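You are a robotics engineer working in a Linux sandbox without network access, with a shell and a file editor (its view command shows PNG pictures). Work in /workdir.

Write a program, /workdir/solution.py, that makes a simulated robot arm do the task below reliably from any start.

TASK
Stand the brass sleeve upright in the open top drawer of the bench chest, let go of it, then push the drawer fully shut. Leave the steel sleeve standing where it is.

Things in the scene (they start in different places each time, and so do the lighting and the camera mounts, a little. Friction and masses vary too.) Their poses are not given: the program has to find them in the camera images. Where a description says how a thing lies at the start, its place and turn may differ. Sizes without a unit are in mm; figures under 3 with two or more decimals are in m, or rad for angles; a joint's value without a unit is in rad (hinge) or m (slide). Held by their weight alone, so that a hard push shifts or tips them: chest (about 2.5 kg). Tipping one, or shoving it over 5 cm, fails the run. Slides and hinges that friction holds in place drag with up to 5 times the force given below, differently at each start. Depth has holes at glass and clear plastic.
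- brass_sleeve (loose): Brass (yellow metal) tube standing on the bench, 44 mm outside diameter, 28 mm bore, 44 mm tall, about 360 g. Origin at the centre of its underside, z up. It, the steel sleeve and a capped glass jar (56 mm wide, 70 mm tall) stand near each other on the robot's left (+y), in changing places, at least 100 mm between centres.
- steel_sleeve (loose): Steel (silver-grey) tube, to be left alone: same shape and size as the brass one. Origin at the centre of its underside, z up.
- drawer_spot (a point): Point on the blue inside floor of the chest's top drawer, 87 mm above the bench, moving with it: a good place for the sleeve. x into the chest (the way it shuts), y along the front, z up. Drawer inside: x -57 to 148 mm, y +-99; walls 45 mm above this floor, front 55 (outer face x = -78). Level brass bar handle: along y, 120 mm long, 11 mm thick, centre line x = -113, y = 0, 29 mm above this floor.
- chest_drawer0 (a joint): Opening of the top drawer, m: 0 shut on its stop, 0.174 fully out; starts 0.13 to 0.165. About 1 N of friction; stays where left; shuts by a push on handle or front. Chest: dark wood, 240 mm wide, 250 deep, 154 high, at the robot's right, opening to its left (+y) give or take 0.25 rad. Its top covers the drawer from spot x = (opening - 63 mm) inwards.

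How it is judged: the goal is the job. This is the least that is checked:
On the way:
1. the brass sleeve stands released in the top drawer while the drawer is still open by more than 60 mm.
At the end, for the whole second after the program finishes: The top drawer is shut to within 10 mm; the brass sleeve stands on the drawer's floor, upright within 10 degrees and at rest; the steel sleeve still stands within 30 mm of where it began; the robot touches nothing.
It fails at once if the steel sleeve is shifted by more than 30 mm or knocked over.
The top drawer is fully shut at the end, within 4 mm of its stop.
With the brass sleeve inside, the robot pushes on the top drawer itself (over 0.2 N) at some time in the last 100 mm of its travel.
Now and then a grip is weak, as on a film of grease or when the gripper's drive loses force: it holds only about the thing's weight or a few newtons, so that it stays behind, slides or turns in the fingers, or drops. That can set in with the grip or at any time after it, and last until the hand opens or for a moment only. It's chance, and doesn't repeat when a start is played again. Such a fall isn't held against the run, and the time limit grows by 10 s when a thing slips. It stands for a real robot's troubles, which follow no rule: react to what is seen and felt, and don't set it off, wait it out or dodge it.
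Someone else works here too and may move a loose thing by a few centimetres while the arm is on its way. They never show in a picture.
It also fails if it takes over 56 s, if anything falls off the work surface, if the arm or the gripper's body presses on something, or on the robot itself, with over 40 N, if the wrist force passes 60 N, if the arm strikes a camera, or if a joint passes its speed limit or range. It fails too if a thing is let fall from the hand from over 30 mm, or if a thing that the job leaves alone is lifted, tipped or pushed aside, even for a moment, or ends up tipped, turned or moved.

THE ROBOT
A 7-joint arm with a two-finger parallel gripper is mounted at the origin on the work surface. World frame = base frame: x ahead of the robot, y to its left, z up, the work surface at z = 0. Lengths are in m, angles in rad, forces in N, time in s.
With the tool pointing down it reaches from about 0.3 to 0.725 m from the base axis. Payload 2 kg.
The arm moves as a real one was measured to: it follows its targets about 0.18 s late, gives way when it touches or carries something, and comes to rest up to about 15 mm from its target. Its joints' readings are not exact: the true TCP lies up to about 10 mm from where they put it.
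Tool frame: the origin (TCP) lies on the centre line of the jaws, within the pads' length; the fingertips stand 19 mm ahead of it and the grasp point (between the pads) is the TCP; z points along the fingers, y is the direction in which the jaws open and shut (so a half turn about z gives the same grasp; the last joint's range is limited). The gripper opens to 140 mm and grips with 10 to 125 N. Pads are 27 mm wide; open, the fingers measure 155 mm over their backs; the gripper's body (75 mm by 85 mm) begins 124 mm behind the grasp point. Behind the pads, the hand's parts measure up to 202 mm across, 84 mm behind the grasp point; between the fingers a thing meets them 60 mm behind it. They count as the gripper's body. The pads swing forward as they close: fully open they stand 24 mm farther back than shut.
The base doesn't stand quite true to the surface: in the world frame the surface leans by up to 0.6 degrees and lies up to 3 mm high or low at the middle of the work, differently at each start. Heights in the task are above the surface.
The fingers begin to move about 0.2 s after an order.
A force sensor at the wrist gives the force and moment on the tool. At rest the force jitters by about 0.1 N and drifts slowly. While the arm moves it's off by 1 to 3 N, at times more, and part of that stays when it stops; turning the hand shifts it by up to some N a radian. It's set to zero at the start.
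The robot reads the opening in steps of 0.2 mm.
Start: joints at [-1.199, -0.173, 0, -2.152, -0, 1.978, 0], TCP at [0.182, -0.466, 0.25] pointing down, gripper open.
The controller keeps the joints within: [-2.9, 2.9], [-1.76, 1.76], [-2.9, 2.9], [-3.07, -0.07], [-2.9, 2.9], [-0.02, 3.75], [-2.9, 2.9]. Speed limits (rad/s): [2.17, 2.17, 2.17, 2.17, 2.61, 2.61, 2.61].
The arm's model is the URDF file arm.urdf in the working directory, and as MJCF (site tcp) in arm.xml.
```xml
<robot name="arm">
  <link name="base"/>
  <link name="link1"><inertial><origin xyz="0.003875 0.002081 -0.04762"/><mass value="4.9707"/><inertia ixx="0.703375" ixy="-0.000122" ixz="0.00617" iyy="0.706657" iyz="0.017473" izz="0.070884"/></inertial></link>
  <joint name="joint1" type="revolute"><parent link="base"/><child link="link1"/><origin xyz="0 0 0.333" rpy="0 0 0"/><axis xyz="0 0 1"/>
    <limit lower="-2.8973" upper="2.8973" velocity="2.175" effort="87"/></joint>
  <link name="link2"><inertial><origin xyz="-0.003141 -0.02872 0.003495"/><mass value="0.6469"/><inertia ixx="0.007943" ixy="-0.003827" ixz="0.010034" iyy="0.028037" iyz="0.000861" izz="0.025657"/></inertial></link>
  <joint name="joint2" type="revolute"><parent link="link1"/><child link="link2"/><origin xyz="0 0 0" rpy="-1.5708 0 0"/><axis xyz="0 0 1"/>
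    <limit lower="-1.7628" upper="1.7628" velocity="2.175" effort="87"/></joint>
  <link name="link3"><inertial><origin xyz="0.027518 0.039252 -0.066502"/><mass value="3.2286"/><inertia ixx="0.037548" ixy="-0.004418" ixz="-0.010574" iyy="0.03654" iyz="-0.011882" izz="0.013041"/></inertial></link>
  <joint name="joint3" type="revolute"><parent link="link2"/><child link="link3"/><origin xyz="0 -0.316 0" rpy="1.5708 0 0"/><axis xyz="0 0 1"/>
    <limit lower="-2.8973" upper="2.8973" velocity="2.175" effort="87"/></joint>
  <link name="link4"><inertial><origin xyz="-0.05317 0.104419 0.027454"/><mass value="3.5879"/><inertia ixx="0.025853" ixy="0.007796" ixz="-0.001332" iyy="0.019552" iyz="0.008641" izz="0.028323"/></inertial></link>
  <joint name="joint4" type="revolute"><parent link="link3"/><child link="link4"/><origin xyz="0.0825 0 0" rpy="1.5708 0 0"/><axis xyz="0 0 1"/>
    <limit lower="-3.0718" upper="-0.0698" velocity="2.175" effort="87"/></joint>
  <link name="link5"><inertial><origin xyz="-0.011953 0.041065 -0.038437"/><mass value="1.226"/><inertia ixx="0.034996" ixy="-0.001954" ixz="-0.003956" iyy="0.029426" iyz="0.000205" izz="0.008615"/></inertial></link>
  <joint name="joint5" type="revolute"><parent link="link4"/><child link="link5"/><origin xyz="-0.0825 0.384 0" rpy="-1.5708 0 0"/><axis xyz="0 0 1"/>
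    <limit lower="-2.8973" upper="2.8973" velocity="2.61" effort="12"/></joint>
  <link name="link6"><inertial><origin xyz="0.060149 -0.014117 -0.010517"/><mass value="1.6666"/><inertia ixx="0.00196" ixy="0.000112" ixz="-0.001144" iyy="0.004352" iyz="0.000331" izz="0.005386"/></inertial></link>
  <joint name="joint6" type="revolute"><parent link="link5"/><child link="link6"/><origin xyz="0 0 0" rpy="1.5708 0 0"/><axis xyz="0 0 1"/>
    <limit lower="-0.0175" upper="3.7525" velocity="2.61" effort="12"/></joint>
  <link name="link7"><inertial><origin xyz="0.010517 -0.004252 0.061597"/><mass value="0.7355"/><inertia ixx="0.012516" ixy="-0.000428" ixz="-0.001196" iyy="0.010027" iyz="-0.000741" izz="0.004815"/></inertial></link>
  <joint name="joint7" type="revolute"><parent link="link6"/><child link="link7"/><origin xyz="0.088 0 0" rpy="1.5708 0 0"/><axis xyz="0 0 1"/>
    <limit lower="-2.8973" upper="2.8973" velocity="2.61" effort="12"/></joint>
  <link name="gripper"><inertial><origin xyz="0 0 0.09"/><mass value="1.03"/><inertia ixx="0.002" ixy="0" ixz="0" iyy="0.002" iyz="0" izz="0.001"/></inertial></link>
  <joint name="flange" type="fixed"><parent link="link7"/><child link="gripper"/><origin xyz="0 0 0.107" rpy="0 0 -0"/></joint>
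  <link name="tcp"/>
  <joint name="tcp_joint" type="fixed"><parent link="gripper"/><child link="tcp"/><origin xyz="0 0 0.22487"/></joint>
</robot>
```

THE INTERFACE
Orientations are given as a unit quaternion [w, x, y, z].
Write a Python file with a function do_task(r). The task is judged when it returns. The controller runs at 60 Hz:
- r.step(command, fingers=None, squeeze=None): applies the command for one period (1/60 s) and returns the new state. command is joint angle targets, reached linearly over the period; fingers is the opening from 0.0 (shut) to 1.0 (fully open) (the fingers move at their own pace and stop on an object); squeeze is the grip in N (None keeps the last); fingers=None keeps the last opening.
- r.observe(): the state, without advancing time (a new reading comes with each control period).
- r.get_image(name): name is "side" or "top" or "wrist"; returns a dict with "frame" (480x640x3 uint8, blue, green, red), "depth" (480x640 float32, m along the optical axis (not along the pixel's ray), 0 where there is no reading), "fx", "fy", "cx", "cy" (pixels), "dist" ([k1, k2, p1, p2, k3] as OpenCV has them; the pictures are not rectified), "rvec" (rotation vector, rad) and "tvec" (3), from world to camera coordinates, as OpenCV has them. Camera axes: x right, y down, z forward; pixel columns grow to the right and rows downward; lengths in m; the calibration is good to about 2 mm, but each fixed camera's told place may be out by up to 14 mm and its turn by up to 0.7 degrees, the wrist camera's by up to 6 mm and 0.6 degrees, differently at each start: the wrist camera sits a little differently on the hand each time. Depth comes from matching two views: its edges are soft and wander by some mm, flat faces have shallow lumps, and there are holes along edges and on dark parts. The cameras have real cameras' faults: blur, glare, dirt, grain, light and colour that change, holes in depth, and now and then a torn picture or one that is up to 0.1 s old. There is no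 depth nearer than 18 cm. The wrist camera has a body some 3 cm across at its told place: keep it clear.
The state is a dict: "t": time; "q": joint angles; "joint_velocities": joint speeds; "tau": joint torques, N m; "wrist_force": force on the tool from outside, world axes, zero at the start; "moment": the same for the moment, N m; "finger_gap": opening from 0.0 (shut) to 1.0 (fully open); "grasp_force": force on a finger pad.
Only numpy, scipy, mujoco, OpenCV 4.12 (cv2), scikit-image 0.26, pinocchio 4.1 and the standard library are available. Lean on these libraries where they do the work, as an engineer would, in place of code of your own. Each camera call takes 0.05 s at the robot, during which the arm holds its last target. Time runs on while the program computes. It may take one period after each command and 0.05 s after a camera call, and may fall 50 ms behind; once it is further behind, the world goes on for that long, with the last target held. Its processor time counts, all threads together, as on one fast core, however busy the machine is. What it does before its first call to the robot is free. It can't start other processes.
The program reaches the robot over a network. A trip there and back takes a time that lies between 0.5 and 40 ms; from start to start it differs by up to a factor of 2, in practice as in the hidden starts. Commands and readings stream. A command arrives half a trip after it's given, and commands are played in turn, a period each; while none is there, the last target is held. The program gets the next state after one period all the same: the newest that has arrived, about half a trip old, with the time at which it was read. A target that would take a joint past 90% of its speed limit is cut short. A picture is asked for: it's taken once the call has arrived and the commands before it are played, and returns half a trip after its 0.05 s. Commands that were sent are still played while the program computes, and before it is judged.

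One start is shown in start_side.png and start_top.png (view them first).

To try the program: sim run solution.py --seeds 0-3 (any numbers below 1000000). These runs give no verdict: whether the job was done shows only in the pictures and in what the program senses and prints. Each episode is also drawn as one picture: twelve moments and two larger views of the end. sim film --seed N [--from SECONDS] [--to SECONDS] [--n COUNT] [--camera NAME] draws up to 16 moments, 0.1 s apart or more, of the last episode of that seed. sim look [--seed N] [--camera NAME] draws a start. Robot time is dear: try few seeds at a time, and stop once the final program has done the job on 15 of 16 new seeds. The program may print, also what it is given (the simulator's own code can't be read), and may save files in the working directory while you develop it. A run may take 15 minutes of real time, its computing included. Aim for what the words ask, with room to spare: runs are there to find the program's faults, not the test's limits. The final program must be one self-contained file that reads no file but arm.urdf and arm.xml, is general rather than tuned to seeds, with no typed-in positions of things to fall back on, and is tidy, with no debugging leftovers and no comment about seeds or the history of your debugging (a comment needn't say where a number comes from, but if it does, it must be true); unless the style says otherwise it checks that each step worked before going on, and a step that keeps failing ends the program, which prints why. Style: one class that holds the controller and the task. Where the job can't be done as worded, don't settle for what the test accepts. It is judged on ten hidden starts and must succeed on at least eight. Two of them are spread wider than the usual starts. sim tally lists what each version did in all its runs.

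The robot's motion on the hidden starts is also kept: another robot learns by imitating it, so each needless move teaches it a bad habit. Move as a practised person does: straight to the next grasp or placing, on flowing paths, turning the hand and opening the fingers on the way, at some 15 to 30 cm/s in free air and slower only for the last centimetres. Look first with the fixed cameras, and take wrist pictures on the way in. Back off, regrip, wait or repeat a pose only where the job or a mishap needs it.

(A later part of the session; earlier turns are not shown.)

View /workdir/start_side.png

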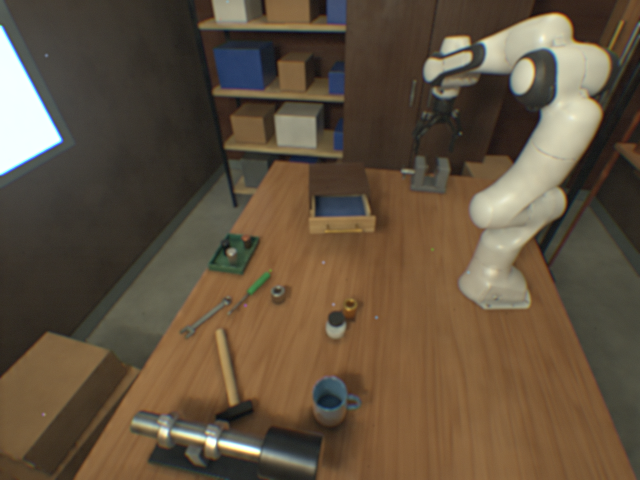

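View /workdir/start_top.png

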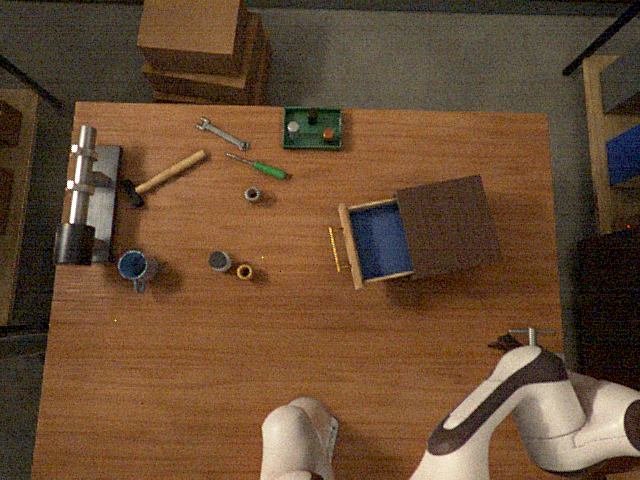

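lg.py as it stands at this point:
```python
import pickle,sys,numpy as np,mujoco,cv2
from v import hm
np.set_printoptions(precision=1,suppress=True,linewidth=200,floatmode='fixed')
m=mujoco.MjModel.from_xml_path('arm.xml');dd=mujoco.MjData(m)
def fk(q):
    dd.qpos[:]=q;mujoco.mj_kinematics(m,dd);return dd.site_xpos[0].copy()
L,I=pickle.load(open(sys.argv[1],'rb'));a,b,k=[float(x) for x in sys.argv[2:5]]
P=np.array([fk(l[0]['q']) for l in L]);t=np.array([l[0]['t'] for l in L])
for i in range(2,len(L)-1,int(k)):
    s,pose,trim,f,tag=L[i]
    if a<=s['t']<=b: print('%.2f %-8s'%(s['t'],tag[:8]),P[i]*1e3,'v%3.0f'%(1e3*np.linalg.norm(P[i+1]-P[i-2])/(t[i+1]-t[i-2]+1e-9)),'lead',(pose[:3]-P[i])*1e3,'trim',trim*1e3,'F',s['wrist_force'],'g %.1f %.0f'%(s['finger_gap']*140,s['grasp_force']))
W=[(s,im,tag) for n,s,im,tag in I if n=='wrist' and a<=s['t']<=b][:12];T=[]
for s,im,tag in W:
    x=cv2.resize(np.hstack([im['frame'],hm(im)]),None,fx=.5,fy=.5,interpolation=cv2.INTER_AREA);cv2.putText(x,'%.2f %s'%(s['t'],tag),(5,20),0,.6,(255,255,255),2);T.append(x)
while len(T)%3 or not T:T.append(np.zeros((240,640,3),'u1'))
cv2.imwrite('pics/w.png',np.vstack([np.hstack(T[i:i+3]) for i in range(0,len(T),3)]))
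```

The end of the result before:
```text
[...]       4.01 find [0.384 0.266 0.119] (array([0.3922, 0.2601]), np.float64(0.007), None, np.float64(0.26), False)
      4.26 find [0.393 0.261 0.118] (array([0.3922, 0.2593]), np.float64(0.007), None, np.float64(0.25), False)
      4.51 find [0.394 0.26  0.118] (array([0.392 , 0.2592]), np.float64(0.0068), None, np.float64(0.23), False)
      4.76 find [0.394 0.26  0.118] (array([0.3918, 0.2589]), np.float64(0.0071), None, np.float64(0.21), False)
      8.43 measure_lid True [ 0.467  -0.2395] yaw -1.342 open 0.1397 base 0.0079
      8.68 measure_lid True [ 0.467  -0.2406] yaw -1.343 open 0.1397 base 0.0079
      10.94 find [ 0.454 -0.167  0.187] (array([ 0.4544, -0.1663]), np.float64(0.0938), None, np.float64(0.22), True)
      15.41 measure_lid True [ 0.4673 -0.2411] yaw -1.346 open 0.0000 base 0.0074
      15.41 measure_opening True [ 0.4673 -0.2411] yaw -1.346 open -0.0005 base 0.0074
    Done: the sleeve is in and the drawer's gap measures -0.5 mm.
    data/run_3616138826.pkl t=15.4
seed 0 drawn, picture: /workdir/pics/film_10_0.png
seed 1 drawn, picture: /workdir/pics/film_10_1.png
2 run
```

```bash
cd /workdir; python3 lg.py data/run_3616138826.pkl 2.5 16 6
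```

View /workdir/pics/film_10_0.png

```bash
cd /workdir; python3 lg.py data/run_3614385661.pkl 7.9 9.2 2;  python3 lg.py data/run_3614385661.pkl 12 13.7 3; python3 lg.py data/run_3614385661.pkl 0 20 1000
```

View /workdir/pics/w.png

```text
2.58 pick     [328.5  26.4 201.3] v263 lead [15.3 47.7  0.8] trim [-4.5  3.7 -0.7] F [ 0.0  8.3 -0.9] g 80.0 0
2.67 pick     [330.3  52.4 201.6] v261 lead [17.2 48.4  0.5] trim [-3.0  3.3 -0.5] F [0.2 6.1 1.9] g 80.0 0
2.77 pick     [333.7  78.3 202.4] v261 lead [17.6 49.3 -0.3] trim [-1.5  3.0 -0.5] F [-2.0  6.4  2.0] g 80.0 0
2.88 pick     [338.1 104.1 203.2] v262 lead [17.0 50.2 -1.1] trim [ 0.0  2.6 -0.7] F [-1.7  7.9 -0.5] g 80.0 0
2.98 pick     [343.0 129.9 203.6] v263 lead [15.9 51.2 -1.5] trim [ 1.5  2.3 -1.0] F [-3.6  6.5 -0.6] g 80.0 0
3.08 pick     [348.2 155.6 203.7] v261 lead [14.5 52.2 -1.5] trim [ 3.0  2.0 -1.4] F [-2.1  5.8 -1.2] g 80.0 0
3.17 pick     [353.6 180.7 203.4] v255 lead [12.2 49.6 -6.6] trim [ 4.5  1.8 -1.7] F [-1.4  5.8 -0.1] g 80.0 0
3.27 pick     [359.2 205.0 201.9] v244 lead [  9.3  44.1 -19.3] trim [ 5.5  1.7 -2.0] F [-0.7  7.5 -0.3] g 80.0 0
3.38 pick     [364.3 227.2 195.5] v234 lead [  6.0  35.0 -30.9] trim [ 6.1  1.7 -2.0] F [-2.2  6.6  0.5] g 80.0 0
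3.48 pick     [368.2 245.4 182.0] v230 lead [  3.1  24.3 -35.4] trim [ 6.2  1.9 -1.7] F [-1.1  7.8  0.9] g 80.0 0
3.64 pick     [371.4 263.5 150.9] v190 lead [  2.4   8.6 -19.8] trim [ 6.1  2.5 -1.4] F [-0.6  7.2 -3.4] g 80.0 0
3.74 pick     [372.4 267.3 136.2] v129 lead [  9.4   0.8 -13.4] trim [ 6.1  3.5 -1.1] F [-1.0  7.7 -0.8] g 80.0 0
3.91 pick     [378.9 267.5 121.9] v 70 lead [ 9.5 -4.0 -3.1] trim [ 6.4  4.1 -0.8] F [-3.1  6.9 -0.9] g 80.0 0
4.01 pick     [383.5 265.6 118.6] v 57 lead [ 7.8 -4.1 -1.0] trim [ 6.9  4.2 -0.3] F [-2.5  7.7 -1.7] g 80.0 0
4.17 pick     [390.7 261.8 117.5] v 34 lead [ 1.3 -1.4 -0.4] trim [7.0 4.2 0.0] F [-0.8  6.4  0.1] g 80.0 0
4.34 pick     [393.4 260.4 118.0] v 12 lead [-1.2 -0.5 -1.0] trim [ 6.9  4.3 -0.0] F [-0.2  5.8  0.5] g 80.0 0
4.44 pick     [393.6 260.4 118.1] v  1 lead [-1.4 -1.0 -1.1] trim [ 6.5  4.2 -0.3] F [-0.4  5.6  0.4] g 80.0 0
4.61 pick     [393.6 260.4 118.1] v  0 lead [-1.5 -1.1 -1.2] trim [ 6.2  4.1 -0.5] F [0.7 5.7 0.6] g 80.0 0
4.71 pick     [393.6 260.4 118.1] v  0 lead [-1.6 -1.2 -1.3] trim [ 5.8  3.9 -0.8] F [ 0.9  4.8 -0.5] g 80.0 0
4.88 close_on [393.6 260.4 118.1] v  1 lead [-1.7 -1.4 -2.8] trim [ 5.5  3.6 -1.1] F [0.9 5.6 0.5] g 80.0 0
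4.97 close_on [393.5 260.4 117.9] v  6 lead [ -1.7  -1.4 -12.3] trim [ 5.1  3.3 -1.5] F [0.3 4.9 0.6] g 80.0 0
5.08 close_on [394.2 260.8 115.8] v 39 lead [ -2.4  -1.9 -23.2] trim [ 4.6  3.0 -1.8] F [-0.2  5.7  0.7] g 80.0 0
5.17 close_on [395.6 261.7 109.0] v 93 lead [ -3.8  -2.9 -29.4] trim [ 3.9  2.4 -1.9] F [0.5 4.9 1.3] g 80.0 0
5.28 close_on [396.1 262.1  97.0] v136 lead [ -4.3  -3.2 -30.4] trim [ 2.9  1.6 -1.9] F [ 1.4  4.9 -0.1] g 80.0 0
5.38 close_on [395.5 261.7  82.3] v151 lead [ -3.7  -2.8 -28.7] trim [ 1.8  0.9 -2.0] F [ 0.2  5.2 -1.6] g 80.0 0
5.47 close_on [394.4 260.9  67.4] v147 lead [ -2.6  -2.0 -24.4] trim [ 1.0  0.3 -2.1] F [ 0.6  5.4 -0.4] g 80.0 0
5.58 close_on [393.2 260.2  53.7] v127 lead [ -1.4  -1.3 -16.2] trim [ 0.5 -0.2 -2.1] F [ 1.8  5.6 -0.6] g 80.0 0
5.67 close_on [392.2 259.5  43.2] v 90 lead [-0.4 -0.6 -7.6] trim [ 0.3 -0.4 -2.1] F [ 1.0  5.9 -1.1] g 80.0 0
5.78 close_on [391.7 259.2  36.9] v 43 lead [ 0.1 -0.3 -1.8] trim [ 0.3 -0.4 -2.1] F [ 0.4  5.9 -0.8] g 80.0 0
5.88 close_on [391.9 259.3  34.8] v  9 lead [-0.1 -0.4  0.3] trim [ 0.3 -0.4 -2.1] F [ 0.4  5.2 -0.5] g 80.0 0
5.97 close_on [392.2 259.5  34.8] v  4 lead [-0.4 -0.6  0.3] trim [ 0.3 -0.4 -2.1] F [-0.0  5.6 -0.4] g 59.8 0
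6.08 place    [392.9 260.0  35.7] v 27 lead [-1.1 -1.1 -0.4] trim [ 0.2 -0.5 -2.1] F [ 2.6  4.3 -0.2] g 41.5 60
6.17 place    [392.8 259.7  35.3] v  1 lead [-1.0 -0.8  6.7] trim [-0.0 -0.7 -2.3] F [-0.1  5.3  1.8] g 41.5 60
6.28 place    [392.8 259.7  35.4] v  3 lead [-1.0 -0.8 22.4] trim [-0.3 -0.9 -2.2] F [ 0.1  5.8 -2.0] g 41.5 60
6.38 place    [392.6 259.6  36.7] v 33 lead [-0.8 -0.7 45.6] trim [-0.5 -1.1 -2.0] F [-0.0  6.2 -5.4] g 41.5 60
6.47 place    [391.1 258.6  45.0] v129 lead [ 0.7  0.3 64.3] trim [-0.6 -1.2 -1.9] F [ 1.3  4.9 -7.5] g 41.5 60
6.58 place    [390.8 258.4  64.5] v238 lead [ 1.0  0.5 71.8] trim [-0.3 -1.1 -1.9] F [-1.0  6.2 -4.7] g 41.5 60
6.67 place    [392.2 259.3  92.6] v303 lead [-0.3 -1.2 68.3] trim [-0.2 -1.0 -1.8] F [-0.5  4.3 -4.4] g 41.5 60
6.78 place    [393.4 260.0 123.5] v304 lead [ -0.7 -10.1  53.8] trim [-0.4 -1.2 -1.7] F [-0.5  6.8 -4.1] g 41.5 60
6.88 place    [393.5 258.3 150.7] v244 lead [  0.9 -25.5  38.5] trim [-0.9 -1.4 -1.7] F [ 1.9  6.7 -1.7] g 41.5 60
6.97 place    [393.1 250.1 169.9] v197 lead [  3.7 -42.3  27.1] trim [-1.2 -1.1 -1.4] F [-1.4  8.6 -1.4] g 41.5 60
7.08 place    [395.1 233.3 182.5] v229 lead [  4.4 -52.1  18.3] trim [-1.3 -0.5 -0.5] F [-0.6  7.9 -1.0] g 41.5 60
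7.17 place    [400.3 210.2 191.1] v268 lead [  1.7 -55.8  10.8] trim [-1.8 -0.3  0.6] F [-1.6  8.2 -3.4] g 41.5 60
7.28 place    [405.9 183.0 195.7] v286 lead [ -1.2 -55.5   6.4] trim [-3.1 -0.2  1.8] F [ 0.8  4.3 -4.2] g 41.5 60
7.38 place    [409.6 154.6 197.4] v287 lead [ -2.2 -53.9   4.7] trim [-4.6 -0.4  2.9] F [-1.7  5.7 -3.0] g 41.5 60
7.47 place    [411.3 126.4 197.9] v279 lead [ -1.3 -52.6   4.2] trim [-6.1 -0.6  3.9] F [-0.1  6.2 -0.8] g 41.5 60
7.58 place    [412.1  98.8 198.5] v274 lead [  0.5 -51.9   3.7] trim [-7.5 -0.7  4.9] F [-2.1  6.2 -3.8] g 41.5 60
7.67 place    [412.7  71.6 199.3] v272 lead [  2.6 -51.5   2.8] trim [-8.4 -0.8  5.7] F [-1.1  3.9 -3.7] g 41.5 60
7.78 place    [413.4  44.4 200.4] v272 lead [  4.5 -51.3   1.7] trim [-8.8 -0.8  6.3] F [-2.2  5.4 -1.9] g 41.5 60
7.88 place    [414.5  17.3 201.4] v272 lead [  6.0 -51.0   0.7] trim [-8.8 -0.9  6.7] F [-2.7  7.6 -3.8] g 41.5 60
7.97 place    [414.8  -9.8 201.6] v270 lead [  8.4 -50.7   0.5] trim [-8.3 -0.8  6.8] F [-2.0  7.7 -2.0] g 41.5 60
8.07 place    [413.3 -36.6 201.6] v267 lead [ 12.5 -50.8   0.5] trim [-7.1 -0.7  6.9] F [-4.6  7.9 -2.4] g 41.5 60
8.18 place    [410.8 -62.7 201.8] v258 lead [ 17.4 -48.8   0.3] trim [-5.6 -0.5  7.1] F [-3.9  6.0 -3.3] g 41.5 60
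8.28 place    [409.9 -87.5 202.7] v239 lead [ 20.0 -41.6  -0.6] trim [-4.1 -0.1  7.1] F [-5.0  6.0 -2.8] g 41.5 60
8.38 place    [ 411.4 -109.2  203.7] v199 lead [ 19.7 -31.5  -1.5] trim [-2.6  0.2  6.8] F [-3.9  5.2 -0.9] g 41.5 60
8.54 place    [ 416.0 -133.3  203.1] v101 lead [ 17.2 -15.0  -2.5] trim [-1.1  0.6  6.4] F [-3.9  5.5 -4.2] g 41.5 60
8.64 place    [ 418.8 -139.6  201.7] v 60 lead [ 22.5 -17.2 -10.7] trim [0.4 0.7 6.3] F [-4.6  6.1 -3.1] g 41.5 60
8.81 lower    [ 428.1 -147.2  195.0] v 97 lead [ 18.5 -15.1 -17.0] trim [1.9 0.6 7.2] F [-2.7  5.5 -3.1] g 41.5 60
8.91 lower    [ 433.3 -151.1  187.5] v105 lead [ 15.6 -13.9 -22.6] trim [ 3.4 -0.3  8.4] F [-5.0  5.7 -4.1] g 41.5 60
9.01 lower    [ 438.2 -154.8  177.9] v121 lead [ 11.4 -10.9 -25.9] trim [ 4.9 -1.7  9.3] F [-4.0  5.9 -4.2] g 41.5 60
9.11 lower    [ 442.0 -158.1  166.3] v127 lead [  7.7  -7.7 -25.8] trim [ 6.4 -3.2  9.9] F [-4.0  5.3 -3.3] g 41.5 60
9.21 lower    [ 445.3 -160.8  154.6] v120 lead [  4.4  -5.1 -19.8] trim [ 7.1 -4.0 10.0] F [-3.2  6.2 -2.3] g 41.5 60
9.31 lower    [ 447.6 -162.7  144.4] v 93 lead [  2.1  -3.2 -13.1] trim [ 7.1 -4.0 10.0] F [-3.0  6.4 -4.4] g 41.5 60
9.41 lower    [ 448.9 -163.6  137.5] v 55 lead [ 0.8 -2.3 -9.7] trim [ 7.1 -4.0 10.0] F [-3.8  6.6 -4.8] g 41.5 60
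9.51 lower    [ 449.8 -164.0  133.8] v 29 lead [-0.1 -1.9 -9.4] trim [ 7.1 -4.0 10.0] F [-3.6  6.0 -3.8] g 41.5 60
9.61 lower    [ 450.7 -164.3  131.8] v 19 lead [ -1.0  -1.6 -11.0] trim [ 7.1 -4.0 10.0] F [-3.9  6.5 -3.1] g 41.5 60
9.71 lower    [ 451.6 -164.6  130.1] v 20 lead [ -1.8  -1.2 -12.8] trim [ 7.1 -4.0 10.0] F [-3.3  6.6 -2.7] g 41.5 60
9.81 lower    [ 452.4 -164.9  128.0] v 26 lead [ -2.7  -0.9 -14.2] trim [ 7.1 -4.0 10.0] F [-3.6  5.8 -2.3] g 41.5 60
9.91 lower    [ 453.2 -165.2  125.2] v 32 lead [ -3.5  -0.6 -14.9] trim [ 7.1 -4.0 10.0] F [-4.1  6.1 -3.4] g 41.5 60
10.01 let_go   [ 453.7 -165.4  122.8] v  5 lead [ -4.0  -0.4 -15.8] trim [ 7.1 -4.0 10.0] F [-6.6  5.5  4.0] g 41.5 60
10.11 let_go   [ 454.2 -165.8  123.0] v  3 lead [ -4.4  -0.1 -13.3] trim [ 7.1 -4.0 10.0] F [-5.2  6.7  2.1] g 41.5 60
10.21 let_go   [ 454.2 -165.8  123.0] v  1 lead [ -4.5  -0.1 -11.2] trim [ 7.1 -4.0 10.0] F [-3.9  6.2 -1.4] g 42.5 38
10.31 check_st [ 455.0 -166.1  123.0] v 11 lead [-5.2  0.2 -9.1] trim [ 6.5 -4.0  9.2] F [-3.1  5.8  0.3] g 65.7 0
10.41 check_st [ 455.4 -166.2  123.1] v  1 lead [-5.7  0.4  1.0] trim [ 5.1 -3.9  7.7] F [-3.6  6.2  0.4] g 68.1 0
10.51 check_st [ 455.6 -166.3  123.6] v 16 lead [-5.9  0.5 19.8] trim [ 3.7 -3.8  6.6] F [-2.9  5.8 -0.7] g 68.1 0
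10.61 check_st [ 456.2 -166.7  128.7] v 85 lead [-6.4  0.8 36.7] trim [ 2.2 -3.6  6.5] F [-2.4  6.0 -2.7] g 68.1 0
10.71 check_st [ 455.8 -166.9  142.8] v178 lead [-6.1  1.1 38.2] trim [ 0.7 -3.4  6.5] F [-3.6  5.4  0.2] g 68.1 0
10.81 check_st [ 455.4 -167.1  163.1] v209 lead [-5.7  1.3 27.8] trim [-0.8 -3.1  6.5] F [-4.6  7.4 -0.5] g 68.1 0
10.91 check_st [ 454.3 -167.0  182.2] v170 lead [-5.7  6.3 13.6] trim [-2.1 -2.8  6.6] F [-3.1  6.8  2.0] g 68.1 0
11.07 push_shu [ 450.1 -164.1  199.6] v 68 lead [-4.8 17.2 -2.1] trim [-2.9 -2.3  6.1] F [-5.0  6.4  2.0] g 68.1 0
11.18 push_shu [ 448.8 -160.3  203.0] v 61 lead [-8.7 36.1 -5.2] trim [-3.1 -1.7  4.6] F [-4.3  4.6  1.1] g 68.1 0
11.28 push_shu [ 447.8 -149.6  203.1] v151 lead [-13.9  51.7  -5.2] trim [-3.4 -1.5  3.1] F [-3.2  5.1  0.5] g 56.0 0
11.38 push_shu [ 445.6 -128.7  200.9] v248 lead [-17.7  57.1  -3.0] trim [-4.1 -1.6  1.9] F [-2.7  5.4  1.0] g 31.8 0
11.47 push_shu [ 441.6 -101.2  198.8] v292 lead [-18.8  51.7  -0.9] trim [-5.4 -1.9  1.4] F [-2.5  5.1 -2.0] g 30.1 0
11.57 push_shu [435.8 -73.2 197.9] v273 lead [-16.7  39.6   0.1] trim [-6.9 -2.3  1.3] F [-4.3  6.8 -0.1] g 30.1 0
11.68 push_shu [429.2 -50.3 198.0] v210 lead [-12.5  26.8  -0.1] trim [-8.4 -2.6  1.3] F [-4.6  6.2 -0.9] g 30.1 0
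11.78 push_shu [422.9 -34.8 198.6] v137 lead [-7.4 16.7 -1.0] trim [-9.6 -2.9  1.2] F [-4.0  7.3 -0.0] g 30.1 0
11.88 push_shu [417.9 -26.2 199.0] v 77 lead [-2.8  9.9 -8.1] trim [-10.2  -2.9   1.0] F [-4.7  7.0  1.0] g 30.1 0
11.97 push_shu [413.3 -22.4 197.5] v 62 lead [  1.7   6.5 -22.1] trim [-10.0  -2.7   0.8] F [-3.6  5.0  1.5] g 30.1 0
12.07 push_shu [409.7 -21.4 191.0] v 94 lead [  5.2   5.6 -33.5] trim [-9.0 -1.8  0.8] F [-2.6  6.9 -0.2] g 30.1 0
12.18 push_shu [407.7 -21.3 179.0] v141 lead [  7.2   5.4 -36.9] trim [-7.6 -0.5  0.8] F [-4.6  6.6  1.2] g 30.1 0
12.28 push_shu [406.7 -20.6 163.2] v164 lead [  8.3   4.8 -30.7] trim [-6.1  0.7  0.8] F [-3.9  6.9 -0.4] g 30.1 0
12.38 push_shu [406.5 -19.4 147.8] v142 lead [  8.6   3.4 -20.0] trim [-4.6  1.8  0.7] F [-4.2  5.3 -1.1] g 30.1 0
12.47 push_shu [407.2 -18.1 136.6] v 91 lead [  9.4  -4.5 -10.3] trim [-3.1  2.6  0.6] F [-4.4  6.5 -0.9] g 30.1 0
12.57 push_shu [408.9 -18.2 130.5] v 49 lead [ 10.5 -16.9  -4.5] trim [-1.6  3.1  0.3] F [-3.4  7.0  0.4] g 30.1 0
12.68 push_shu [410.7 -21.4 127.5] v 58 lead [ 11.7 -26.4  -1.6] trim [-0.1  3.4 -0.0] F [-3.6  7.7  1.4] g 30.1 0
12.78 push_shu [412.4 -29.2 126.3] v 97 lead [ 12.9 -31.3  -0.4] trim [ 1.2  3.6 -0.2] F [-4.3  6.4  0.7] g 30.1 0
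12.88 push_shu [414.9 -39.6 126.3] v100 lead [ 13.4 -33.6  -0.4] trim [ 2.6  3.8 -0.2] F [-3.8  7.7 -0.4] g 30.1 1
12.97 push_shu [417.4 -49.8 126.3] v111 lead [ 13.8 -36.0  -0.4] trim [ 3.9  3.9 -0.3] F [-5.4  8.6  2.5] g 30.1 1
13.07 push_shu [420.1 -61.4 126.3] v124 lead [ 14.0 -37.0  -0.3] trim [ 5.3  4.1 -0.4] F [-7.0  9.7  1.9] g 30.1 1
13.18 push_shu [423.3 -73.9 126.3] v131 lead [ 13.8 -37.2  -0.4] trim [ 6.6  4.2 -0.5] F [-7.1 10.0  2.7] g 30.1 1
13.28 push_shu [427.0 -86.6 126.3] v132 lead [ 13.0 -37.2  -0.4] trim [ 7.8  4.2 -0.6] F [-6.0  9.4  1.5] g 30.1 1
13.38 push_shu [430.9 -99.1 126.0] v130 lead [ 12.0 -37.4  -0.1] trim [ 8.8  4.3 -0.7] F [-6.8  9.5  1.6] g 30.1 1
13.47 push_shu [ 434.9 -111.4  125.5] v129 lead [ 10.9 -37.7   0.4] trim [ 9.5  4.2 -0.6] F [-8.0  7.7  1.6] g 30.1 1
13.57 push_shu [ 438.8 -123.7  125.1] v129 lead [  9.8 -37.3   0.8] trim [ 9.8  4.2 -0.5] F [-7.3  7.8  1.5] g 30.1 1
13.68 push_shu [ 442.3 -135.9  124.8] v125 lead [  7.5 -30.2   1.1] trim [ 9.8  4.2 -0.5] F [-6.4  7.5  1.0] g 30.1 1
13.78 push_shu [ 445.5 -146.5  124.5] v 96 lead [  5.1 -23.0   1.4] trim [ 9.8  4.2 -0.5] F [-5.6  6.8  0.9] g 30.1 1
13.88 push_shu [ 448.0 -153.3  124.2] v 58 lead [  3.3 -19.6   1.7] trim [ 9.8  4.2 -0.5] F [-5.6  7.2  1.0] g 30.1 1
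13.97 push_shu [ 449.7 -157.1  123.9] v 33 lead [  2.5 -19.2   2.0] trim [ 9.8  4.2 -0.5] F [-6.2  8.0  1.3] g 30.1 1
14.07 push_shu [ 450.6 -159.8  123.8] v 26 lead [  2.4 -20.0   2.1] trim [ 9.8  4.2 -0.5] F [-6.4  8.3  1.2] g 30.1 1
14.18 push_shu [ 451.1 -162.4  123.9] v 28 lead [  2.6 -20.8   2.0] trim [ 9.8  4.2 -0.5] F [-5.9  8.5  1.6] g 30.1 1
14.28 push_shu [ 451.7 -165.3  123.9] v 31 lead [  2.8 -21.2   2.0] trim [ 9.8  4.2 -0.5] F [-6.7  8.2  1.3] g 30.1 1
14.38 push_shu [ 452.4 -168.5  123.9] v 34 lead [  2.9 -21.4   2.0] trim [ 9.8  4.2 -0.5] F [-7.1  8.2  1.2] g 30.1 1
14.47 push_shu [ 453.1 -171.9  123.9] v 35 lead [  3.0 -21.4   2.0] trim [ 9.8  4.2 -0.5] F [-7.1  9.1  0.2] g 30.1 1
14.57 push_shu [ 453.5 -174.0  124.0] v  3 lead [  3.3 -22.5   2.0] trim [ 9.8  4.2 -0.5] F [-6.6 13.1  1.7] g 30.1 3
14.68 check_sh [ 453.6 -174.0  124.0] v  1 lead [  2.8 -19.5   1.9] trim [ 9.8  4.2 -0.5] F [-6.8 12.3  1.7] g 30.1 3
14.78 check_sh [ 453.5 -174.0  124.1] v  2 lead [ 0.8 -9.0  3.3] trim [10.0  3.4 -0.3] F [-6.3 11.4  1.7] g 30.1 3
14.88 check_sh [ 453.6 -173.6  124.1] v  4 lead [-1.5  2.3 13.1] trim [10.3  2.1  0.2] F [-6.3  7.9  0.8] g 30.1 1
14.97 check_sh [ 455.5 -172.6  125.4] v 53 lead [-5.2 11.1 30.3] trim [10.1  1.4  1.4] F [-3.8  5.2 -0.7] g 30.1 0
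15.07 check_sh [ 459.2 -168.8  132.8] v124 lead [-9.9 12.3 40.0] trim [9.1 0.1 2.7] F [-2.7  5.4 -1.0] g 30.1 0
15.18 check_sh [ 460.9 -163.2  148.3] v188 lead [-11.9   8.3  35.7] trim [ 7.6 -0.8  3.1] F [-3.3  6.0 -1.8] g 30.1 0
15.28 check_sh [ 460.8 -159.4  167.2] v186 lead [-11.8   4.8  22.8] trim [ 6.1 -0.9  3.1] F [-4.0  7.8  0.0] g 30.1 0
15.38 check_sh [ 459.0 -157.9  182.6] v130 lead [-10.1   3.4   9.7] trim [ 4.6 -0.4  3.0] F [-2.3  4.7  0.7] g 30.1 0
```

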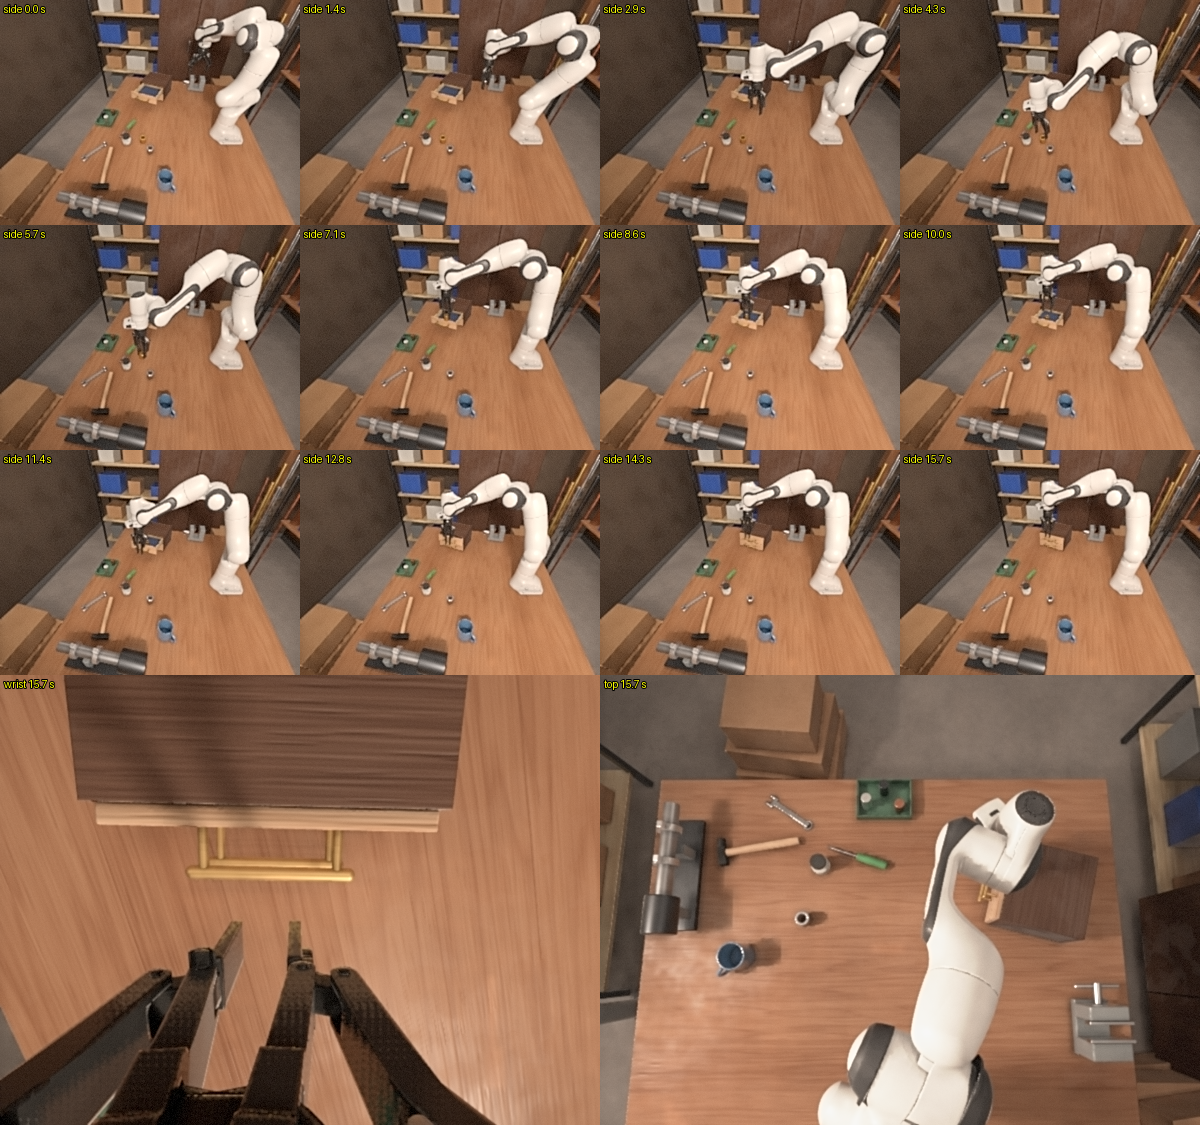

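```text
7.90 lower    [ 600.4 -259.9  199.3] v 70 lead [ -0.9  -9.6 -21.0] trim [ 8.8 -0.1  8.7] F [-5.3 -7.5 -3.1] g 41.7 60
7.93 lower    [ 600.3 -260.1  196.9] v 75 lead [ -0.8  -9.5 -22.9] trim [ 8.8 -0.6  8.8] F [-5.4 -6.9 -3.1] g 41.7 60
7.97 lower    [ 600.5 -260.4  194.2] v 82 lead [ -1.0  -9.1 -24.6] trim [ 8.8 -1.1  8.8] F [-5.6 -8.5 -3.3] g 41.7 60
8.00 lower    [ 600.9 -261.0  191.4] v 90 lead [ -1.5  -8.6 -26.1] trim [ 8.8 -1.6  8.8] F [-6.2 -8.7 -3.3] g 41.7 60
8.03 lower    [ 601.5 -261.8  188.3] v 99 lead [ -2.1  -7.8 -27.4] trim [ 8.7 -2.1  8.8] F [-5.3 -9.1 -3.9] g 41.7 60
8.07 lower    [ 602.2 -262.6  185.0] v107 lead [ -2.8  -6.9 -28.4] trim [ 8.5 -2.6  8.8] F [-5.7 -7.5 -3.4] g 41.7 60
8.10 lower    [ 603.0 -263.6  181.4] v116 lead [ -3.6  -6.0 -29.1] trim [ 8.3 -3.1  8.8] F [-4.7 -8.4 -2.6] g 41.7 60
8.13 lower    [ 603.8 -264.6  177.6] v123 lead [ -4.3  -5.0 -29.3] trim [ 8.0 -3.5  8.8] F [-5.4 -9.3 -3.5] g 41.7 60
8.17 lower    [ 604.4 -265.5  173.4] v131 lead [ -5.0  -4.1 -28.5] trim [ 7.6 -3.9  8.8] F [-6.1 -9.0 -3.0] g 41.7 60
8.20 lower    [ 604.9 -266.4  169.0] v135 lead [ -5.5  -3.2 -27.0] trim [ 7.2 -4.2  8.8] F [-5.9 -8.3 -3.1] g 41.7 60
8.23 lower    [ 605.2 -267.3  164.5] v137 lead [ -5.8  -2.3 -24.7] trim [ 6.7 -4.5  8.7] F [-5.1 -8.9 -2.7] g 41.7 60
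8.27 lower    [ 605.4 -268.0  160.1] v136 lead [ -6.0  -1.6 -21.6] trim [ 6.7 -4.5  8.7] F [-4.4 -8.8 -4.3] g 41.7 60
8.30 lower    [ 605.4 -268.7  155.7] v132 lead [ -6.0  -0.9 -18.4] trim [ 6.7 -4.5  8.7] F [-4.1 -9.5 -4.2] g 41.7 60
8.33 lower    [ 605.3 -269.3  151.5] v122 lead [ -5.8  -0.3 -15.4] trim [ 6.7 -4.5  8.7] F [ -4.7 -11.0  -3.7] g 41.7 60
8.37 lower    [ 605.1 -269.7  147.8] v109 lead [ -5.6   0.2 -12.8] trim [ 6.7 -4.5  8.7] F [ -5.6 -10.5  -5.2] g 41.7 60
8.40 lower    [ 604.9 -270.1  144.6] v 93 lead [ -5.4   0.5 -10.8] trim [ 6.7 -4.5  8.7] F [-5.3 -9.3 -4.1] g 41.7 60
8.43 lower    [ 604.7 -270.4  141.9] v 77 lead [-5.2  0.8 -9.2] trim [ 6.7 -4.5  8.7] F [-6.0 -9.8 -4.8] g 41.7 60
8.47 lower    [ 604.5 -270.5  139.7] v 61 lead [-5.1  0.9 -8.2] trim [ 6.7 -4.5  8.7] F [-5.7 -9.2 -4.9] g 41.7 60
8.50 lower    [ 604.5 -270.6  138.0] v 47 lead [-5.0  1.0 -7.7] trim [ 6.7 -4.5  8.7] F [-4.8 -8.7 -4.7] g 41.7 60
8.53 lower    [ 604.4 -270.6  136.7] v 36 lead [-5.0  1.0 -7.6] trim [ 6.7 -4.5  8.7] F [-4.9 -8.3 -4.9] g 41.7 60
8.57 lower    [ 604.4 -270.7  135.8] v 27 lead [-5.0  1.1 -7.8] trim [ 6.7 -4.5  8.7] F [-4.6 -8.7 -4.8] g 41.7 60
8.60 lower    [ 604.4 -270.6  135.1] v 21 lead [-5.0  1.1 -8.3] trim [ 6.7 -4.5  8.7] F [-4.8 -9.1 -4.5] g 41.7 60
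8.63 lower    [ 604.4 -270.7  134.5] v 17 lead [-5.0  1.1 -8.8] trim [ 6.7 -4.5  8.7] F [-5.0 -9.7 -4.8] g 41.7 60
8.67 lower    [ 604.4 -270.7  134.0] v 15 lead [-5.0  1.1 -9.5] trim [ 6.7 -4.5  8.7] F [-5.2 -9.3 -4.4] g 41.7 60
8.70 lower    [ 604.4 -270.6  133.5] v 15 lead [ -5.0   1.1 -10.2] trim [ 6.7 -4.5  8.7] F [-5.1 -9.1 -3.7] g 41.7 60
8.73 lower    [ 604.4 -270.6  133.0] v 16 lead [ -5.0   1.0 -10.8] trim [ 6.7 -4.5  8.7] F [-4.5 -8.8 -3.4] g 41.7 60
8.77 lower    [ 604.4 -270.6  132.3] v 19 lead [ -4.9   1.0 -11.4] trim [ 6.7 -4.5  8.7] F [-4.3 -8.7 -4.1] g 41.7 60
8.80 lower    [ 604.3 -270.6  131.6] v 22 lead [ -4.9   1.0 -11.8] trim [ 6.7 -4.5  8.7] F [-4.6 -8.7 -3.9] g 41.7 60
8.83 lower    [ 604.3 -270.6  130.8] v 25 lead [ -4.8   1.0 -12.2] trim [ 6.7 -4.5  8.7] F [-5.3 -8.7 -4.1] g 41.7 60
8.87 lower    [ 604.2 -270.6  129.9] v 28 lead [ -4.8   1.0 -12.4] trim [ 6.7 -4.5  8.7] F [-5.4 -8.6 -4.2] g 41.7 60
8.90 lower    [ 604.1 -270.5  128.9] v 31 lead [ -4.7   1.0 -12.6] trim [ 6.7 -4.5  8.7] F [-5.2 -9.2 -4.1] g 41.7 60
8.93 lower    [ 604.1 -270.5  127.8] v 33 lead [ -4.7   0.9 -12.7] trim [ 6.7 -4.5  8.7] F [-6.2 -8.9 -3.6] g 41.7 60
8.97 lower    [ 604.1 -270.5  126.8] v 21 lead [ -4.7   0.9 -12.8] trim [ 6.7 -4.5  8.7] F [-8.2 -5.7 10.3] g 41.7 61
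9.00 let_go   [ 604.3 -270.4  126.9] v 10 lead [ -4.9   0.8 -13.8] trim [ 6.7 -4.5  8.7] F [-4.5 -9.1 -0.3] g 41.7 60
9.03 let_go   [ 604.7 -270.6  126.9] v  8 lead [ -5.3   1.0 -13.8] trim [ 6.7 -4.5  8.7] F [-6.2 -8.4  2.2] g 41.7 60
9.07 let_go   [ 604.7 -270.5  126.8] v  1 lead [ -5.3   1.0 -12.6] trim [ 6.7 -4.5  8.7] F [-6.8 -8.6  1.4] g 41.7 60
9.10 let_go   [ 604.8 -270.6  126.8] v  0 lead [ -5.3   1.0 -11.2] trim [ 6.7 -4.5  8.7] F [-7.0 -8.1  1.7] g 41.7 60
9.13 let_go   [ 604.7 -270.6  126.8] v  0 lead [ -5.3   1.0 -10.1] trim [ 6.7 -4.5  8.7] F [-6.9 -8.1  1.9] g 41.7 60
9.17 let_go   [ 604.8 -270.6  126.8] v  0 lead [-5.3  1.0 -9.5] trim [ 6.7 -4.5  8.7] F [-6.9 -8.3  1.7] g 41.7 60
9.20 let_go   [ 604.8 -270.6  126.9] v  2 lead [-5.3  1.0 -9.0] trim [ 6.7 -4.5  8.7] F [-5.8 -9.2 -2.1] g 42.6 39
12.00 push_shu [ 618.2 -175.4  127.5] v128 lead [ -4.4 -33.2  -0.3] trim [ 2.7 -3.6 -0.5] F [-3.0 -6.0 -2.5] g 30.1 2
12.05 push_shu [ 616.6 -181.8  127.4] v131 lead [ -4.3 -33.1  -0.3] trim [ 3.0 -3.8 -0.6] F [-3.5 -4.6 -2.5] g 30.1 2
12.10 push_shu [ 615.0 -188.2  127.4] v133 lead [ -4.2 -33.1  -0.2] trim [ 3.5 -3.9 -0.6] F [-3.3 -5.2 -1.8] g 30.1 2
12.15 push_shu [ 613.4 -194.7  127.3] v133 lead [ -4.0 -32.9  -0.2] trim [ 3.9 -4.1 -0.6] F [-1.9 -5.5 -1.8] g 30.1 2
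12.20 push_shu [ 611.8 -201.1  127.3] v132 lead [ -3.9 -32.8  -0.2] trim [ 4.3 -4.2 -0.6] F [-3.3 -6.0 -0.0] g 30.1 2
12.25 push_shu [ 610.3 -207.5  127.2] v131 lead [ -3.9 -32.8  -0.1] trim [ 4.7 -4.4 -0.7] F [-4.4 -3.5 -0.6] g 30.1 2
12.30 push_shu [ 608.8 -213.8  127.2] v131 lead [ -4.0 -32.7  -0.1] trim [ 5.2 -4.6 -0.7] F [-5.6 -4.2 -0.7] g 30.1 2
12.35 push_shu [ 607.3 -220.1  127.1] v129 lead [ -3.9 -32.7  -0.0] trim [ 5.6 -4.7 -0.7] F [-4.9 -3.7 -0.4] g 30.1 2
12.40 push_shu [ 605.7 -226.4  127.1] v130 lead [ -3.9 -32.7   0.0] trim [ 6.1 -4.9 -0.7] F [-7.3 -3.9 -1.1] g 30.1 2
12.45 push_shu [ 604.1 -232.7  127.1] v129 lead [ -3.8 -32.8   0.1] trim [ 6.5 -5.0 -0.7] F [-7.5 -4.2  1.1] g 30.1 2
12.50 push_shu [ 602.6 -238.9  127.1] v127 lead [ -3.7 -33.0   0.1] trim [ 7.0 -5.2 -0.7] F [-6.1 -3.2 -0.2] g 30.1 2
12.55 push_shu [ 601.1 -245.1  127.1] v128 lead [ -3.7 -33.0   0.1] trim [ 7.4 -5.4 -0.7] F [-6.4 -3.3  1.2] g 30.1 2
12.60 push_shu [ 599.5 -251.3  127.1] v127 lead [ -3.3 -31.7   0.1] trim [ 7.4 -5.4 -0.7] F [-5.8 -3.1  0.9] g 30.1 2
12.65 push_shu [ 598.0 -257.5  127.0] v126 lead [ -2.4 -28.2   0.1] trim [ 7.4 -5.4 -0.7] F [-6.3 -4.1  0.8] g 30.1 2
12.70 push_shu [ 596.5 -263.4  127.0] v120 lead [ -1.3 -24.0   0.1] trim [ 7.4 -5.4 -0.7] F [-6.9 -6.1  0.5] g 30.1 2
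12.75 push_shu [ 595.2 -268.9  127.0] v107 lead [ -0.4 -20.2   0.1] trim [ 7.4 -5.4 -0.7] F [-8.1 -5.8  1.6] g 30.1 2
12.80 push_shu [ 594.0 -273.5  127.0] v 88 lead [  0.4 -17.3   0.1] trim [ 7.4 -5.4 -0.7] F [-7.3 -5.1  0.6] g 30.1 2
12.85 push_shu [ 593.2 -277.1  127.0] v 68 lead [  0.9 -15.4   0.1] trim [ 7.4 -5.4 -0.7] F [-7.7 -5.7  0.9] g 30.1 2
12.90 push_shu [ 592.5 -279.8  127.0] v 49 lead [  1.1 -14.4   0.1] trim [ 7.4 -5.4 -0.7] F [-7.2 -5.5  0.3] g 30.1 2
12.95 push_shu [ 592.0 -281.7  127.0] v 35 lead [  1.2 -14.2   0.1] trim [ 7.4 -5.4 -0.7] F [-7.2 -6.0  1.0] g 30.1 2
13.00 push_shu [ 591.6 -283.0  127.0] v 25 lead [  1.2 -14.6   0.1] trim [ 7.4 -5.4 -0.7] F [-6.8 -5.6  0.7] g 30.1 2
13.05 push_shu [ 591.4 -284.1  127.0] v 21 lead [  1.0 -15.3   0.1] trim [ 7.4 -5.4 -0.7] F [-6.8 -5.2  0.8] g 30.1 2
13.10 push_shu [ 591.2 -285.0  127.1] v 19 lead [  0.8 -16.0   0.1] trim [ 7.4 -5.4 -0.7] F [-6.7 -4.1  0.3] g 30.1 2
13.15 push_shu [ 590.9 -285.9  127.0] v 21 lead [  0.7 -16.8   0.1] trim [ 7.4 -5.4 -0.7] F [-6.4 -4.8  0.5] g 30.1 2
13.20 push_shu [ 590.6 -287.1  127.1] v 24 lead [  0.6 -17.4   0.1] trim [ 7.4 -5.4 -0.7] F [-7.1 -4.4  1.1] g 30.1 2
13.25 push_shu [ 590.3 -288.3  127.1] v 28 lead [  0.5 -17.8   0.1] trim [ 7.4 -5.4 -0.7] F [-7.1 -4.4  0.5] g 30.1 2
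13.30 push_shu [ 589.9 -289.8  127.0] v 31 lead [  0.5 -18.1   0.1] trim [ 7.4 -5.4 -0.7] F [-6.7 -5.0 -0.1] g 30.1 2
13.35 push_shu [ 589.5 -291.3  127.1] v 34 lead [  0.5 -18.2   0.1] trim [ 7.4 -5.4 -0.7] F [-6.8 -4.6  1.0] g 30.1 2
13.40 push_shu [ 589.1 -293.1  127.0] v 34 lead [  0.5 -18.2   0.1] trim [ 7.4 -5.4 -0.7] F [-7.3 -4.4  0.7] g 30.1 2
13.45 push_shu [ 589.3 -294.0  127.1] v 17 lead [ -0.1 -19.0   0.0] trim [ 7.4 -5.4 -0.7] F [-6.0 -2.1  0.4] g 30.1 3
13.50 check_sh [ 589.7 -294.7  127.1] v 16 lead [ -0.8 -19.2   0.1] trim [ 7.4 -5.4 -0.7] F [-6.2 -1.8  1.0] g 30.1 3
13.55 check_sh [ 590.1 -295.3  127.1] v 11 lead [ -1.1 -17.4   0.0] trim [ 7.4 -5.4 -0.7] F [-5.8 -1.4  0.4] g 30.1 3
13.60 check_sh [ 590.3 -295.7  127.1] v  8 lead [ -1.0 -13.5   0.0] trim [ 7.4 -5.4 -0.7] F [-5.7 -1.8  0.6] g 30.1 3
13.65 check_sh [ 590.5 -295.9  127.1] v  3 lead [-0.4 -7.8  0.8] trim [ 7.5 -5.9 -0.6] F [-5.8 -2.5  0.7] g 30.1 3
13.70 check_sh [ 590.6 -295.7  127.1] v  4 lead [ 0.3 -2.2  3.8] trim [ 7.4 -6.6 -0.6] F [-6.3 -4.1  0.5] g 30.1 2
0.37 pick     [ 181.8 -466.1  251.0] v  0 lead [ 0.7  1.3 -1.5] trim [ 0.0  0.0 -0.0] F [-0.1 -0.3 -0.2] g 139.9 0
```

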